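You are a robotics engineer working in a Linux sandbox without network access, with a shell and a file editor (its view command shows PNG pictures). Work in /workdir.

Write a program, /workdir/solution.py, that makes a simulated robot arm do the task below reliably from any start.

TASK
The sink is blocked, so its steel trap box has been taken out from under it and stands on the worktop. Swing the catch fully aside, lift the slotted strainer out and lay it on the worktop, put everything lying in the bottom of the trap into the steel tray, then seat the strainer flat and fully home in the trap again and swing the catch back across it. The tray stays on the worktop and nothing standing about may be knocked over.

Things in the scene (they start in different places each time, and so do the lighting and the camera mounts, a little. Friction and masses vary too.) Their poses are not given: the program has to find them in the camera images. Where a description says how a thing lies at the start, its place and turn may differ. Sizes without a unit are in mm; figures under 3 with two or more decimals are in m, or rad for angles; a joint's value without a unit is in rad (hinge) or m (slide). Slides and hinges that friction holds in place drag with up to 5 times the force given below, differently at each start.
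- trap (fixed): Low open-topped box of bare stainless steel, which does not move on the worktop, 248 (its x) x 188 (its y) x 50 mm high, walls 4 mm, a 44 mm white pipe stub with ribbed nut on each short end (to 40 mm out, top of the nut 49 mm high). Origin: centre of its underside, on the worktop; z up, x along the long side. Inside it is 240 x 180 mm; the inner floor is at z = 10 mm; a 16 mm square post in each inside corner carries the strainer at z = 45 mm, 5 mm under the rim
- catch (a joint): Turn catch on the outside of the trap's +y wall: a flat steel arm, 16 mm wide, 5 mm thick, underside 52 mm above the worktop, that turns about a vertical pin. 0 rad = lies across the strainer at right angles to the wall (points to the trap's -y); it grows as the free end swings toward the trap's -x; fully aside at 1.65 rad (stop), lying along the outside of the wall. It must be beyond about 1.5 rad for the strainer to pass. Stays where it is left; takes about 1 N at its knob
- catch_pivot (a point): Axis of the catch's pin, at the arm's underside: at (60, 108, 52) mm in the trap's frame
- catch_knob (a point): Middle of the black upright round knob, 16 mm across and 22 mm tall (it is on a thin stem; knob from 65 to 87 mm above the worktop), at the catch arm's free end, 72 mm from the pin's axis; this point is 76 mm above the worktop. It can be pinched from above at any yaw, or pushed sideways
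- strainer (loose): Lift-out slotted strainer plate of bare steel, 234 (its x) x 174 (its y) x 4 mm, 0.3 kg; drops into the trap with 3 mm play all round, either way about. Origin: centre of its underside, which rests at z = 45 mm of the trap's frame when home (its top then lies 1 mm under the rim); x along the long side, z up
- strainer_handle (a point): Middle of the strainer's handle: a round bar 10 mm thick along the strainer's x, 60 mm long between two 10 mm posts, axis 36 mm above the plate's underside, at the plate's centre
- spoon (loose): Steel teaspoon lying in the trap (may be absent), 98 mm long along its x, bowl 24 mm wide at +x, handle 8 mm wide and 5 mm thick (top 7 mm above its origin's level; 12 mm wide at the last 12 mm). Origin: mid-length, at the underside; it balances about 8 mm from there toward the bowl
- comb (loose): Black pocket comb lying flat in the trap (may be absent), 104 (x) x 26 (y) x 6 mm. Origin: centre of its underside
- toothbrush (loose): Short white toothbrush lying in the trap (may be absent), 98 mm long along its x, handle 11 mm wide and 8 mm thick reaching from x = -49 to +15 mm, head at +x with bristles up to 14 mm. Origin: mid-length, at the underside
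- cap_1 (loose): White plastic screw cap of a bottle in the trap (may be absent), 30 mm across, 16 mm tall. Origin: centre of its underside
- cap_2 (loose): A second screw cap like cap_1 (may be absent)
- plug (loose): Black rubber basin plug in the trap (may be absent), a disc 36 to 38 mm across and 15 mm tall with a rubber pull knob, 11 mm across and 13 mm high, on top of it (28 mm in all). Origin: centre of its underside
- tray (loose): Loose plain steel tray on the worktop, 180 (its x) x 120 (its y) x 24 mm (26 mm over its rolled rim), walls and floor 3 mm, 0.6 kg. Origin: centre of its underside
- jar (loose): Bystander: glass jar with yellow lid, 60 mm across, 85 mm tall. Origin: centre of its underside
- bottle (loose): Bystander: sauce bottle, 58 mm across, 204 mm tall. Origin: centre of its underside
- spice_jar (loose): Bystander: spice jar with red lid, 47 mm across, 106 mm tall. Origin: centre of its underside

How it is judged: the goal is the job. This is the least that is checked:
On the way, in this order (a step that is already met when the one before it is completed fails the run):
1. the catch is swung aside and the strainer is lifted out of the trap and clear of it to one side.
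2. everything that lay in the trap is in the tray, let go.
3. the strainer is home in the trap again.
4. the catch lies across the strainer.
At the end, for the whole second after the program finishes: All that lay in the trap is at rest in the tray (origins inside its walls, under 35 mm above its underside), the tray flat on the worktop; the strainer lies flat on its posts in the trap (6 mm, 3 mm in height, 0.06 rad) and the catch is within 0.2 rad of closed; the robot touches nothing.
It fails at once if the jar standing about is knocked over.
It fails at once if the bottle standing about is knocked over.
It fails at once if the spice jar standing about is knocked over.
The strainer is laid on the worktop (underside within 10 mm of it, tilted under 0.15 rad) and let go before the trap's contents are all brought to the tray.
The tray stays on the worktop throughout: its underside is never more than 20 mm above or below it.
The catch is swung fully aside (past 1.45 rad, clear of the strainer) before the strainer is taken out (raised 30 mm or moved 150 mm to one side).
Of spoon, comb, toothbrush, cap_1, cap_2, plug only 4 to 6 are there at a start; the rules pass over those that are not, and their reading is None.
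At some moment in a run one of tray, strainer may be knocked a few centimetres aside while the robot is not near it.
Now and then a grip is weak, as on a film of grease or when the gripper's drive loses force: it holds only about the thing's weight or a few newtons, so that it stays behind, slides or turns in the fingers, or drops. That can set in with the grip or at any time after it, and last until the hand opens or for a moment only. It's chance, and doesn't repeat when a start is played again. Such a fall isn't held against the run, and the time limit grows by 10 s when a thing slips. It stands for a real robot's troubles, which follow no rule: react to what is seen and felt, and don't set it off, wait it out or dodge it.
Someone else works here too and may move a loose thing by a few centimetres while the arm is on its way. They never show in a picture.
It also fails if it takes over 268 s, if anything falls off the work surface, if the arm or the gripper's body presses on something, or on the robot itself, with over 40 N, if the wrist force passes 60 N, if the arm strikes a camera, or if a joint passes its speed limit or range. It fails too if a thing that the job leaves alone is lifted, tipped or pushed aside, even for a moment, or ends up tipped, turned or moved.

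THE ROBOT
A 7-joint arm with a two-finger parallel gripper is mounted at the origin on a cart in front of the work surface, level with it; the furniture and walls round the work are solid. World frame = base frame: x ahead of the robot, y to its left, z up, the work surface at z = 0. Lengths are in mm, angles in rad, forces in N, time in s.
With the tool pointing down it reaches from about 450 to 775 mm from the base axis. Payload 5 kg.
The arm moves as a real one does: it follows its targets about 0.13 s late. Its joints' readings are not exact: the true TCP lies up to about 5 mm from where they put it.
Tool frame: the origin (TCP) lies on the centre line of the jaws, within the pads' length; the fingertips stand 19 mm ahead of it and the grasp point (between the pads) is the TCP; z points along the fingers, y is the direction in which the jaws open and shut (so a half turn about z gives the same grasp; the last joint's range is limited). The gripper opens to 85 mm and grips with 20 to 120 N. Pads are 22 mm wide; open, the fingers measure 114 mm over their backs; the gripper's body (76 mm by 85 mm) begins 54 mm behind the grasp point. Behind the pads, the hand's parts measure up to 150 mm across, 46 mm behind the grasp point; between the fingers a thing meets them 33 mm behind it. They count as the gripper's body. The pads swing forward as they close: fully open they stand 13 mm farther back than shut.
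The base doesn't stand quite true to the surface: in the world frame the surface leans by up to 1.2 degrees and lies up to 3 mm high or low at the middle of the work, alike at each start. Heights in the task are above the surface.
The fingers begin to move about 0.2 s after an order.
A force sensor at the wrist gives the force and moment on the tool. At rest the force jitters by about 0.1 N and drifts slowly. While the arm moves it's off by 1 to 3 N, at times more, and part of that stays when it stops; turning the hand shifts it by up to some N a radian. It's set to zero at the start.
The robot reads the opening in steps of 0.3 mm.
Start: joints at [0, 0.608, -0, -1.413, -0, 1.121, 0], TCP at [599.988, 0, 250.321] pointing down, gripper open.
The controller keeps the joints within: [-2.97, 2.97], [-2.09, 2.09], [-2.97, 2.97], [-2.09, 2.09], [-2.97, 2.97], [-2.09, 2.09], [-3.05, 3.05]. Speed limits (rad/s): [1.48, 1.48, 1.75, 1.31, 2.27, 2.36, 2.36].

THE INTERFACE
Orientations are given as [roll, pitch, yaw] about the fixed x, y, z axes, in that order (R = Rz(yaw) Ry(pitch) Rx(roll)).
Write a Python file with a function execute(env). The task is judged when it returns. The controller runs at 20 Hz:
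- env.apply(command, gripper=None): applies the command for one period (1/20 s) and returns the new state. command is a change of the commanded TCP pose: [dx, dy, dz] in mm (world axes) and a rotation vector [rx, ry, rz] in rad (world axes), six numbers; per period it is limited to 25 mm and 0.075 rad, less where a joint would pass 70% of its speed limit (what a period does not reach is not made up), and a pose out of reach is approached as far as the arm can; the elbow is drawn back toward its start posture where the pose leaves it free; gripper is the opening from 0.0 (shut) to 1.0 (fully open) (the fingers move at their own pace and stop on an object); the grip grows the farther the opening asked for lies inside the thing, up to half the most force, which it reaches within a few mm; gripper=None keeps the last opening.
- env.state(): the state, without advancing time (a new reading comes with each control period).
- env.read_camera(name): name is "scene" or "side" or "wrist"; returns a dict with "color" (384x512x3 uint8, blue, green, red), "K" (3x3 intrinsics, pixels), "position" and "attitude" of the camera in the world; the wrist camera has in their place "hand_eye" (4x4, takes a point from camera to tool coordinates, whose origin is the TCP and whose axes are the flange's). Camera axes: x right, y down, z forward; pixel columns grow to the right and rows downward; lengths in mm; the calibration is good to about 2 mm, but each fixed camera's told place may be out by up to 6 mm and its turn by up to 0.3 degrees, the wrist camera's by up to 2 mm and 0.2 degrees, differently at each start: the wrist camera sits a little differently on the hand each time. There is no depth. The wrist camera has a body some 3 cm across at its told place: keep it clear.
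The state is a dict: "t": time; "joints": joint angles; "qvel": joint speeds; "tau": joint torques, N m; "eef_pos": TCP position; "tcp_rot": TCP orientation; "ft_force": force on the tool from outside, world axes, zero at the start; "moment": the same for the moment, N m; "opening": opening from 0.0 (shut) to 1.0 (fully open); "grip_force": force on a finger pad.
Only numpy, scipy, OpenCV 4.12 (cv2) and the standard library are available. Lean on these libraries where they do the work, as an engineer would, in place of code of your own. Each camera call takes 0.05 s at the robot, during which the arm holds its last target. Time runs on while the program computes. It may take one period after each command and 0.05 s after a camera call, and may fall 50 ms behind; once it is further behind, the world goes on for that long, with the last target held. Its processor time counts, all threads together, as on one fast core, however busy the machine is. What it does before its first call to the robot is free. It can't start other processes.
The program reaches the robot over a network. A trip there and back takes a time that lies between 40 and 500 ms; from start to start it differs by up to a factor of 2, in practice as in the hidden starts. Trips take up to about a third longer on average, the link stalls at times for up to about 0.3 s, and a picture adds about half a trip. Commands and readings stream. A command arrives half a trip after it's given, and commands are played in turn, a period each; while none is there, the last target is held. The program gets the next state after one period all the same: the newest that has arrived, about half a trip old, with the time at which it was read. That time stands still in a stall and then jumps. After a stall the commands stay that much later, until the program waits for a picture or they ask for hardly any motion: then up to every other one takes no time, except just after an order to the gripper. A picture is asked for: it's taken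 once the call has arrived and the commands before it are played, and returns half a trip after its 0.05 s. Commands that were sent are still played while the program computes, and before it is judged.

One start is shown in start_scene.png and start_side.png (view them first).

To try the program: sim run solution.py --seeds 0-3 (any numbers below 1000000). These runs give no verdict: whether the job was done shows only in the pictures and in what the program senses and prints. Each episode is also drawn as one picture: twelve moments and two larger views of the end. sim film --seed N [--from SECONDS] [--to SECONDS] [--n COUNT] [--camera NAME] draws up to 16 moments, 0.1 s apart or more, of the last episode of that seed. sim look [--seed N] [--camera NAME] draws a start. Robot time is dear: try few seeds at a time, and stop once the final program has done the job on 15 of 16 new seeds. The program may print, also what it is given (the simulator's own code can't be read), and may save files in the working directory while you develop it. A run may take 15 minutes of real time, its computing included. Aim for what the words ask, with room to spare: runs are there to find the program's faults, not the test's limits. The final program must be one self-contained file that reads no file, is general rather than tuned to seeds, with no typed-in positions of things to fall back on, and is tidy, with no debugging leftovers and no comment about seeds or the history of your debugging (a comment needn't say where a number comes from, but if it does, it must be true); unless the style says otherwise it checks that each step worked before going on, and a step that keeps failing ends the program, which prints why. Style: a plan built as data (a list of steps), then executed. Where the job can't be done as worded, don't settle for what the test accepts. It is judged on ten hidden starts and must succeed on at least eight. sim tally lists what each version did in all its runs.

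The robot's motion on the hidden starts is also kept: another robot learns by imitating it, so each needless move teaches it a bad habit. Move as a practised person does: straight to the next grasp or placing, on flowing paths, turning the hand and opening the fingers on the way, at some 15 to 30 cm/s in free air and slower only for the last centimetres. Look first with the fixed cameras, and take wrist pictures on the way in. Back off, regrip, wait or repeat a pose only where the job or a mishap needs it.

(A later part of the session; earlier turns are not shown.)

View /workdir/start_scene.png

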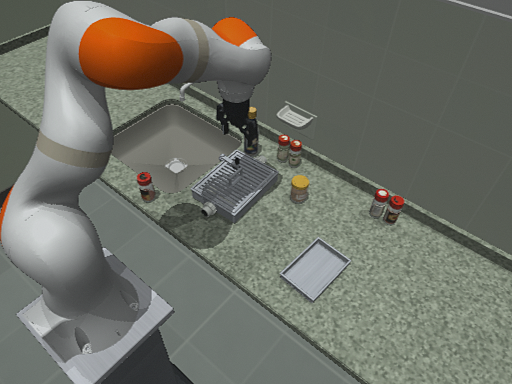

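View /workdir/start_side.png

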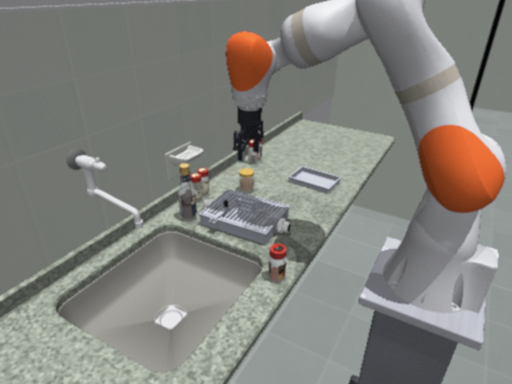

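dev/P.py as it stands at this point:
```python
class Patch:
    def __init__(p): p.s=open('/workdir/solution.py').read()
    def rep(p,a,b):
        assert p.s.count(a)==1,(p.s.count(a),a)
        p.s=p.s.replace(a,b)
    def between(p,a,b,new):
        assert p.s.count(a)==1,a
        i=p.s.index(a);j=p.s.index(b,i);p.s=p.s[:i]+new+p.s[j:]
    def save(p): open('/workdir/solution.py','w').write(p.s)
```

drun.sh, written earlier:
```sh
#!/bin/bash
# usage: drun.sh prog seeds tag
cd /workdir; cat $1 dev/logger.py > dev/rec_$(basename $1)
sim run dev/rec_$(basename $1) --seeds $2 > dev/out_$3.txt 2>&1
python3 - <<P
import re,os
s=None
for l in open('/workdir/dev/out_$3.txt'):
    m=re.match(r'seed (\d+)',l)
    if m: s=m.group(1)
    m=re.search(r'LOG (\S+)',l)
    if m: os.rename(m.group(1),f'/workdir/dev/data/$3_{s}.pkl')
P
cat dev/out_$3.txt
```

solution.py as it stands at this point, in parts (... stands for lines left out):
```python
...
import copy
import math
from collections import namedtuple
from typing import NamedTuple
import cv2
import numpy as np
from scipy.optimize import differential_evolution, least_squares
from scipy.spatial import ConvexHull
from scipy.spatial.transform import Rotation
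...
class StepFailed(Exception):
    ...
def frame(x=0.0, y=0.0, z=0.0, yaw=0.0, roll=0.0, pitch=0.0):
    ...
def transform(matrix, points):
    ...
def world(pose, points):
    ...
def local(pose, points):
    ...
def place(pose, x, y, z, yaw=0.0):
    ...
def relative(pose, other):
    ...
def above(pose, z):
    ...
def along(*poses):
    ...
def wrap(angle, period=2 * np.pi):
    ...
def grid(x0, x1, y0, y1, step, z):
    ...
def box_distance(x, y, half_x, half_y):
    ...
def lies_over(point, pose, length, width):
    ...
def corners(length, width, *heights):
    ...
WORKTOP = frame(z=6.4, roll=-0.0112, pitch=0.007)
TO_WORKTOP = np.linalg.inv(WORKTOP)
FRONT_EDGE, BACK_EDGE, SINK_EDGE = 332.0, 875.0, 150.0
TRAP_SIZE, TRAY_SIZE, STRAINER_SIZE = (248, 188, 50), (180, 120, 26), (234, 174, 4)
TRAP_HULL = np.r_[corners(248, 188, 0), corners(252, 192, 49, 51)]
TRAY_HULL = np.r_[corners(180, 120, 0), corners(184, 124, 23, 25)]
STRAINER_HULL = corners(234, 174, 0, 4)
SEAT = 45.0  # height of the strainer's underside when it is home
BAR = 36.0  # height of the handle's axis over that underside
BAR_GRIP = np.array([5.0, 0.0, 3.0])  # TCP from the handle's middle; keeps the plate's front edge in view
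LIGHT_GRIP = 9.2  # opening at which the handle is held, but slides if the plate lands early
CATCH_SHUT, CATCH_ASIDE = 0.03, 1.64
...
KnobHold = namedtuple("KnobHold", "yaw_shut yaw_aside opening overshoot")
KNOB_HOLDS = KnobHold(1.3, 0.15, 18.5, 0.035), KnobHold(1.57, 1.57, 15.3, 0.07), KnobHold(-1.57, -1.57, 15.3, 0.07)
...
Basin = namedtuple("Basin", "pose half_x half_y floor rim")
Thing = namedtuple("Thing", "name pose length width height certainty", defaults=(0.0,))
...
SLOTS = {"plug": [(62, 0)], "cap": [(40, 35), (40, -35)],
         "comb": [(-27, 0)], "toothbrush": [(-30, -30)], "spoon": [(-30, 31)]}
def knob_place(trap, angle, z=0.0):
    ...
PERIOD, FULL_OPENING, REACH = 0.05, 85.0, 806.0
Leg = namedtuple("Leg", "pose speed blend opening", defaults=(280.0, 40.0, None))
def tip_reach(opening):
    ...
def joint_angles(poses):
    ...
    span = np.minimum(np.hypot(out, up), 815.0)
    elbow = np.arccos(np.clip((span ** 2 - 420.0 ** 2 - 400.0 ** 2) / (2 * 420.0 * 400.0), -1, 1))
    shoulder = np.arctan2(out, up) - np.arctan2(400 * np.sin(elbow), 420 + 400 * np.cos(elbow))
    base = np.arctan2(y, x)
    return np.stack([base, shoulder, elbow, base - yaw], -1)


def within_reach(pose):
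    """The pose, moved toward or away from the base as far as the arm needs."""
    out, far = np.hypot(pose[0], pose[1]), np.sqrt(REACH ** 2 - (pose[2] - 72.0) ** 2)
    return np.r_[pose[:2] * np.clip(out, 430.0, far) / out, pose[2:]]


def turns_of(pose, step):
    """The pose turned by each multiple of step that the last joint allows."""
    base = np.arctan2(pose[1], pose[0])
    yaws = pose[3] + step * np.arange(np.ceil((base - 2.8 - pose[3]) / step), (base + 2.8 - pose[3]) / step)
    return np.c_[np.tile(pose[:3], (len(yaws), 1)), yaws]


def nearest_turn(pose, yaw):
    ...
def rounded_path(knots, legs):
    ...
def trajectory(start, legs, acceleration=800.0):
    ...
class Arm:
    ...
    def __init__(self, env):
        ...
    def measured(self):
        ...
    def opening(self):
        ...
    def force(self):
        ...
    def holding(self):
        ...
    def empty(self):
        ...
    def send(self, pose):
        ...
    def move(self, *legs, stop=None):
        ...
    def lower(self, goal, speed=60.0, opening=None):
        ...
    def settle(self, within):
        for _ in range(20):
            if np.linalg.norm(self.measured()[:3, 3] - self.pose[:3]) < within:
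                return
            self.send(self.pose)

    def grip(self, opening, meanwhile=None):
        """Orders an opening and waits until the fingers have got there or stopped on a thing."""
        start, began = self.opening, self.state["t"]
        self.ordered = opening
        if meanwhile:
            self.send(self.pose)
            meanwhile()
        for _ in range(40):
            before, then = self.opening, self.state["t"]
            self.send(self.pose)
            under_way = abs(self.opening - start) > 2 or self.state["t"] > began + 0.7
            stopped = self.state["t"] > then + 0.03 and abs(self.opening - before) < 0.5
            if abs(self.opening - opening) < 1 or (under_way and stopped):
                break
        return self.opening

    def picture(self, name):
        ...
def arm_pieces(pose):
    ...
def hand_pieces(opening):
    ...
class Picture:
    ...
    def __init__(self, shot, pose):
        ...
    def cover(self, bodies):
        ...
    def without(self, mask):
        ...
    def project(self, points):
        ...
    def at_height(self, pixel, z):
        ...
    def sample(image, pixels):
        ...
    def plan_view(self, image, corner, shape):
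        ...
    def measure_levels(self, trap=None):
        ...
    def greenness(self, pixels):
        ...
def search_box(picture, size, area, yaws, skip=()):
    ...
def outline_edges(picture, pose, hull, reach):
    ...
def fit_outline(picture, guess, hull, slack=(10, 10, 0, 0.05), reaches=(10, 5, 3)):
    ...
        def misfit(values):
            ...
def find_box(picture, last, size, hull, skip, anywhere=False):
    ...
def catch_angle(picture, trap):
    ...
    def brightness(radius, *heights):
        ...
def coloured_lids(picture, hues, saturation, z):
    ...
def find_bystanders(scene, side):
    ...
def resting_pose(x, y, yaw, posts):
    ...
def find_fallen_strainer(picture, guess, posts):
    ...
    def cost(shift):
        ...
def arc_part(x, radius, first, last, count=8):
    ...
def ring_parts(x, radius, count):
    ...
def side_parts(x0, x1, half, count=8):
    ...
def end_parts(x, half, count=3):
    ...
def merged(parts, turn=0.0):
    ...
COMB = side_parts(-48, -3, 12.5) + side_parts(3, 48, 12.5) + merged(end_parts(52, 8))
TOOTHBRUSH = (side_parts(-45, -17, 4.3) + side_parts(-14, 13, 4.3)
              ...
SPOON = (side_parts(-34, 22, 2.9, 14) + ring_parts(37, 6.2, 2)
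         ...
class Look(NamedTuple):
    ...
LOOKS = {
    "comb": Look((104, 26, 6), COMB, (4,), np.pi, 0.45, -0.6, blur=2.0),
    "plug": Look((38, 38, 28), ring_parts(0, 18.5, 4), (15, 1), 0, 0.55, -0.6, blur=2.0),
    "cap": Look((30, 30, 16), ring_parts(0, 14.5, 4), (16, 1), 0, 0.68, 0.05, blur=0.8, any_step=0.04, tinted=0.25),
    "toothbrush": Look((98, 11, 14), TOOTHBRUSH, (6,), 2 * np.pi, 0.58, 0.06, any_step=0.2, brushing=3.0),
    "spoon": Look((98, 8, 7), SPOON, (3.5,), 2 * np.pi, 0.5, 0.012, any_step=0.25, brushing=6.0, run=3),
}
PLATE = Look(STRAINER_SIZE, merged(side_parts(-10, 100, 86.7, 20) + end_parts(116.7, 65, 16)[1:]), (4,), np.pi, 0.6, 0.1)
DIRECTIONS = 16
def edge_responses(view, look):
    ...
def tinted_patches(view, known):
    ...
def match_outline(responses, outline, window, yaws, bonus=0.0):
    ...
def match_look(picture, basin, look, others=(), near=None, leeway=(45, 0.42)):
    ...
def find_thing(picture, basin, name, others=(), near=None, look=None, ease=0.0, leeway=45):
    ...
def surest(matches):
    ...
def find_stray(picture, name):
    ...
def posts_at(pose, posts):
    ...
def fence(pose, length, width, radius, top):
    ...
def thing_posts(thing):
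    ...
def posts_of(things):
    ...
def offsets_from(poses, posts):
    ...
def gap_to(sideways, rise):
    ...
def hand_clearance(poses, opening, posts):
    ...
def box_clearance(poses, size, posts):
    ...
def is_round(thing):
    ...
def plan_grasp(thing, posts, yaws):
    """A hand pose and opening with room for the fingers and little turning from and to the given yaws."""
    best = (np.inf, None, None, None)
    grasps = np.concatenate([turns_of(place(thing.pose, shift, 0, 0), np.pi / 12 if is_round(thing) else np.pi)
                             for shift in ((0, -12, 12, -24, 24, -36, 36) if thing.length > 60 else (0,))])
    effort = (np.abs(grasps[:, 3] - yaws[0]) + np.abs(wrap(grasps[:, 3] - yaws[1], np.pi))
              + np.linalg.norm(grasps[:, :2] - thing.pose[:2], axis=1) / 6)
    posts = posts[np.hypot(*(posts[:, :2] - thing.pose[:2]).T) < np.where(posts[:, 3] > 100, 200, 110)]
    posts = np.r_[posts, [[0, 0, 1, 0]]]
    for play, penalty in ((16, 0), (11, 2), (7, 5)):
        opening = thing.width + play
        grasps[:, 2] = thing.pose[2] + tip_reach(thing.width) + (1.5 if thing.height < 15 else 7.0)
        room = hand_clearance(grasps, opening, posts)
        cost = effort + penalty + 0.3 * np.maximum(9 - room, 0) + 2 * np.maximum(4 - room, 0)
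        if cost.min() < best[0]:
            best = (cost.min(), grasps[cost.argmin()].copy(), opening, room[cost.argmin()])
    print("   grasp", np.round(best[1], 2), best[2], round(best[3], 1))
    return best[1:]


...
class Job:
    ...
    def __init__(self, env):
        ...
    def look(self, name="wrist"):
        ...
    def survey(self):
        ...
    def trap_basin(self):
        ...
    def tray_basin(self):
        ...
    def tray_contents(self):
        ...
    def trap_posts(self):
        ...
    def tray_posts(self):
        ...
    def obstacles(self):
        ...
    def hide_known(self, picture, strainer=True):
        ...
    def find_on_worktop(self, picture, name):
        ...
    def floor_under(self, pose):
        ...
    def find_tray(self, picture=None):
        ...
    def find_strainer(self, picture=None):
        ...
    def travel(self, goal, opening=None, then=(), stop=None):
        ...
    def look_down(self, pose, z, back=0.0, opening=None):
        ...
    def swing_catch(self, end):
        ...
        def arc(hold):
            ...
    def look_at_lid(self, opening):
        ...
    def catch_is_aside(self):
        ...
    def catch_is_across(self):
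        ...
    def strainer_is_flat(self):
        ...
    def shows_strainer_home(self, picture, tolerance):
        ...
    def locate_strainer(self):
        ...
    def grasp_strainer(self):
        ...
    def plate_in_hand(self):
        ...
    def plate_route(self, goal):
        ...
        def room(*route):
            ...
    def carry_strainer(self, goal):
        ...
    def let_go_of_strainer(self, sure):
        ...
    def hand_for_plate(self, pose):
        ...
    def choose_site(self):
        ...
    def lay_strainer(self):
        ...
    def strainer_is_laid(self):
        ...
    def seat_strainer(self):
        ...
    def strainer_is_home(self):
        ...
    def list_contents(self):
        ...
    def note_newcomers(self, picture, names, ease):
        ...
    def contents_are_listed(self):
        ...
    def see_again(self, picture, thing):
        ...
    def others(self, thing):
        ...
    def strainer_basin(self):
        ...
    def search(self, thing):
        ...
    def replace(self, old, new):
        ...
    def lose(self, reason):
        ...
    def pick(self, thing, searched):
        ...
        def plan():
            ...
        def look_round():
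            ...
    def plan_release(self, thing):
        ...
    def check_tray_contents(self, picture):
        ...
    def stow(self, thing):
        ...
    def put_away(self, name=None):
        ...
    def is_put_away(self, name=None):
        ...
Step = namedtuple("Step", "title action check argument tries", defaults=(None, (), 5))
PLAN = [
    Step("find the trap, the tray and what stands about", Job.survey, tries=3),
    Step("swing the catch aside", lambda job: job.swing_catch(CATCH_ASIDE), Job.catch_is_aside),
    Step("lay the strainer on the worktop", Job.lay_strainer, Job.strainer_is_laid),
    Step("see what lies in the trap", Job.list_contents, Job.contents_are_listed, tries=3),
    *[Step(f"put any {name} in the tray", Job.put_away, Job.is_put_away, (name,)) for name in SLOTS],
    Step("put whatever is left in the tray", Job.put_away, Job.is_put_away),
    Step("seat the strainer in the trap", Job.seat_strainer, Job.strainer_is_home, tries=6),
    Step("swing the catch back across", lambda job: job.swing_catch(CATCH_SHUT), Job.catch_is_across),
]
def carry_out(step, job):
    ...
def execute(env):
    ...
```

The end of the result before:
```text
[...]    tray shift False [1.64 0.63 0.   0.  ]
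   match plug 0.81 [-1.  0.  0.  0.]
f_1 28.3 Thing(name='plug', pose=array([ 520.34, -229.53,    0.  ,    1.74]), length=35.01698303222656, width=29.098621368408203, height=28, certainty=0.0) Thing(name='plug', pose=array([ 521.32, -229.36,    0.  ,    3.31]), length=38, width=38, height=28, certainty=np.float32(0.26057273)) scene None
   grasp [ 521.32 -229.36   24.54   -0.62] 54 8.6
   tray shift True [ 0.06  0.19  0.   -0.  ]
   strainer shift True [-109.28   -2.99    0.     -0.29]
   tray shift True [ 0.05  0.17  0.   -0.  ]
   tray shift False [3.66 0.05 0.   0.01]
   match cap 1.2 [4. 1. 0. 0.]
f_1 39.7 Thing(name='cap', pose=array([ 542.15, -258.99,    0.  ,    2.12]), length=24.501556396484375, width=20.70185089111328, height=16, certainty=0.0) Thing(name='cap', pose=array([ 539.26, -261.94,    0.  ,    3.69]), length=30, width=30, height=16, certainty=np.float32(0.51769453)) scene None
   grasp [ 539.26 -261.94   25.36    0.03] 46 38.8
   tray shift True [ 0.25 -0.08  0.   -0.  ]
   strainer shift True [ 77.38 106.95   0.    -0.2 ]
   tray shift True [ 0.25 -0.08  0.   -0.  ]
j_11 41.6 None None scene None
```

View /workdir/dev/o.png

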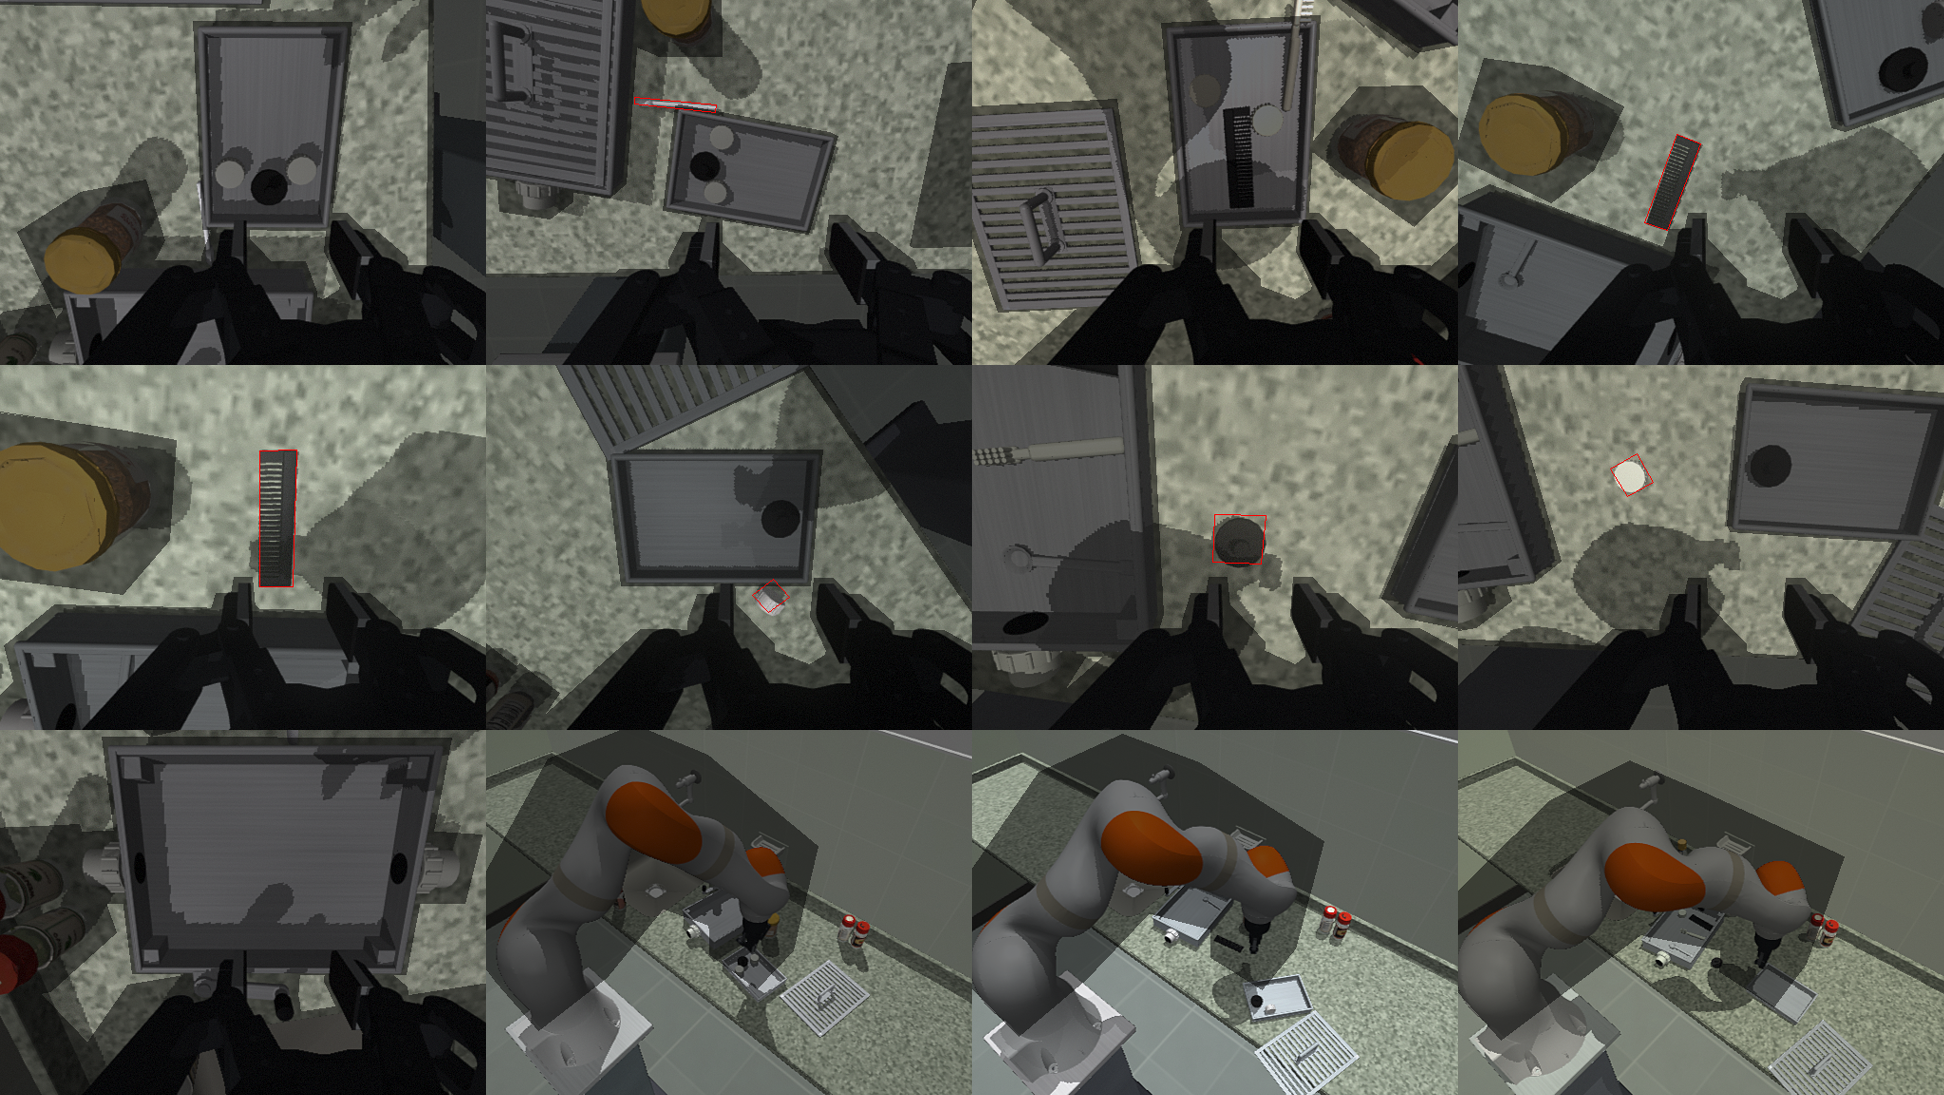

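```bash
cd /workdir/dev && python3 - <<'E'
from P import *
p=Patch();rep=p.rep;between=p.between
between("def within_reach(","def turns_of",'''def within_reach(pose):
    """The pose, moved toward or away from the base and turned back as far as the arm needs."""
    out, far = np.hypot(pose[0], pose[1]), np.sqrt(REACH ** 2 - (pose[2] - 72.0) ** 2)
    base = np.arctan2(pose[1], pose[0])
    return np.r_[pose[:2] * np.clip(out, 425.0, far) / out, pose[2], np.clip(pose[3], base - 2.9, base + 2.9)]


''')
rep("+ 2 * np.maximum(4 - room, 0)","+ 2 * np.maximum(4 - room, 0) + 99 * (room < 0.5)")
rep('''                return
            self.send(self.pose)
''','''                return
            self.send(self.pose)
        self.target = self.measured()  # the controller has cut a command short
''')
p.save()
E
cd ..; dev/drun.sh solution.py 13,14,16,23 k >/dev/null; grep -vE "grasp|LOG|match|release|eased|shift|gripped|done: (put|find|see|swing the catch as|lay)" dev/out_k.txt
```

```text
seed 13: ran (54.09 s, 0.47 s of it while the program computed)
  peaks (forces smoothed over 0.04 s; joint_speed as a share of its limit): {'wrist_N': 12.7, 'joint_speed': 0.52}; upsets: ['tray was moved 32 mm at 2.1 s', 'tray knocked at 43.4 s']
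  printed:
       catch 1.612
       site [ 512.    -524.       0.      -0.094] [ 46.364 160.638 315.655]
       in hand [-5.198 -0.302 -2.732 -0.    -0.001 -0.002] 72
       in hand [-5.43  -0.781 -3.931  0.    -0.002 -0.03 ] 51
       catch 1.618
       home 0.97 [ 0. -0. 45.  0.] -3.0
    47.7 s, done: seat the strainer in the trap
       catch 0.026
    52.8 s, done: swing the catch back across
seed 14: ran (59.41 s, 0.86 s of it while the program computed)
  peaks (forces smoothed over 0.04 s; joint_speed as a share of its limit): {'wrist_N': 45.44, 'joint_speed': 0.56}
  printed:
       catch 1.623
       site [ 488.    -500.       0.      -0.258] [ 46.777 171.722 228.244]
       in hand [-5.192 -0.299 -3.082 -0.     0.01  -0.004] 72
    13.3 s, see what lies in the trap: the check afterwards did not hold
       in hand [-5.016 -0.323 -3.809  0.001  0.002 -0.002] 57
       catch 1.613
       home 0.96 [ 0.  0. 45.  0.] -3.0
    49.0 s, done: seat the strainer in the trap
       catch 0.882
    53.7 s, swing the catch back across: the check afterwards did not hold
       catch 0.052
    58.1 s, done: swing the catch back across
seed 16: ran (57.13 s, 0.73 s of it while the program computed)
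  peaks (forces smoothed over 0.04 s; joint_speed as a share of its limit): {'wrist_N': 15.09, 'joint_speed': 0.56}; upsets: ['tray was moved 20 mm at 7.6 s']
  printed:
       catch 1.634
       site [ 440.    -636.       0.      -0.259] [ 44.441 248.04  414.29 ]
       in hand [-6.526  0.702 -2.158 -0.001  0.007 -0.001] 72
       in hand [-5.07   0.605 -2.939 -0.    -0.001 -0.002] 57
       catch 1.638
       home 0.99 [ 0.  0. 45.  0.] -3.0
    50.6 s, done: seat the strainer in the trap
       catch 0.054
    55.8 s, done: swing the catch back across
seed 23: ran (72.77 s, 0.6 s of it while the program computed)
  peaks (forces smoothed over 0.04 s; joint_speed as a share of its limit): {'wrist_N': 49.73, 'joint_speed': 0.59}; upsets: ['tray was moved 27 mm at 5.5 s', 'strainer knocked at 29.5 s']
  printed:
       catch 1.598
       site [ 480.    -540.       0.      -0.158] [ 45.878 191.028 284.686]
       in hand [-4.751  0.169 -2.192  0.001  0.004  0.   ] 72
    29.6 s, put any cap in the tray: the cap stayed behind
       in hand [-5.096 -0.198 -2.063 -0.001  0.003 -0.001] 47
       catch 1.592
       home 0.98 [-0.  0. 45.  0.] -3.0
    62.2 s, done: seat the strainer in the trap
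       catch 0.869
    66.9 s, swing the catch back across: the check afterwards did not hold
       catch 0.032
    71.4 s, done: swing the catch back across
seed 13 drawn, picture: /workdir/pics/film_63_13.png
seed 14 drawn, picture: /workdir/pics/film_63_14.png
seed 16 drawn, picture: /workdir/pics/film_63_16.png
seed 23 drawn, picture: /workdir/pics/film_63_23.png
4 run
```

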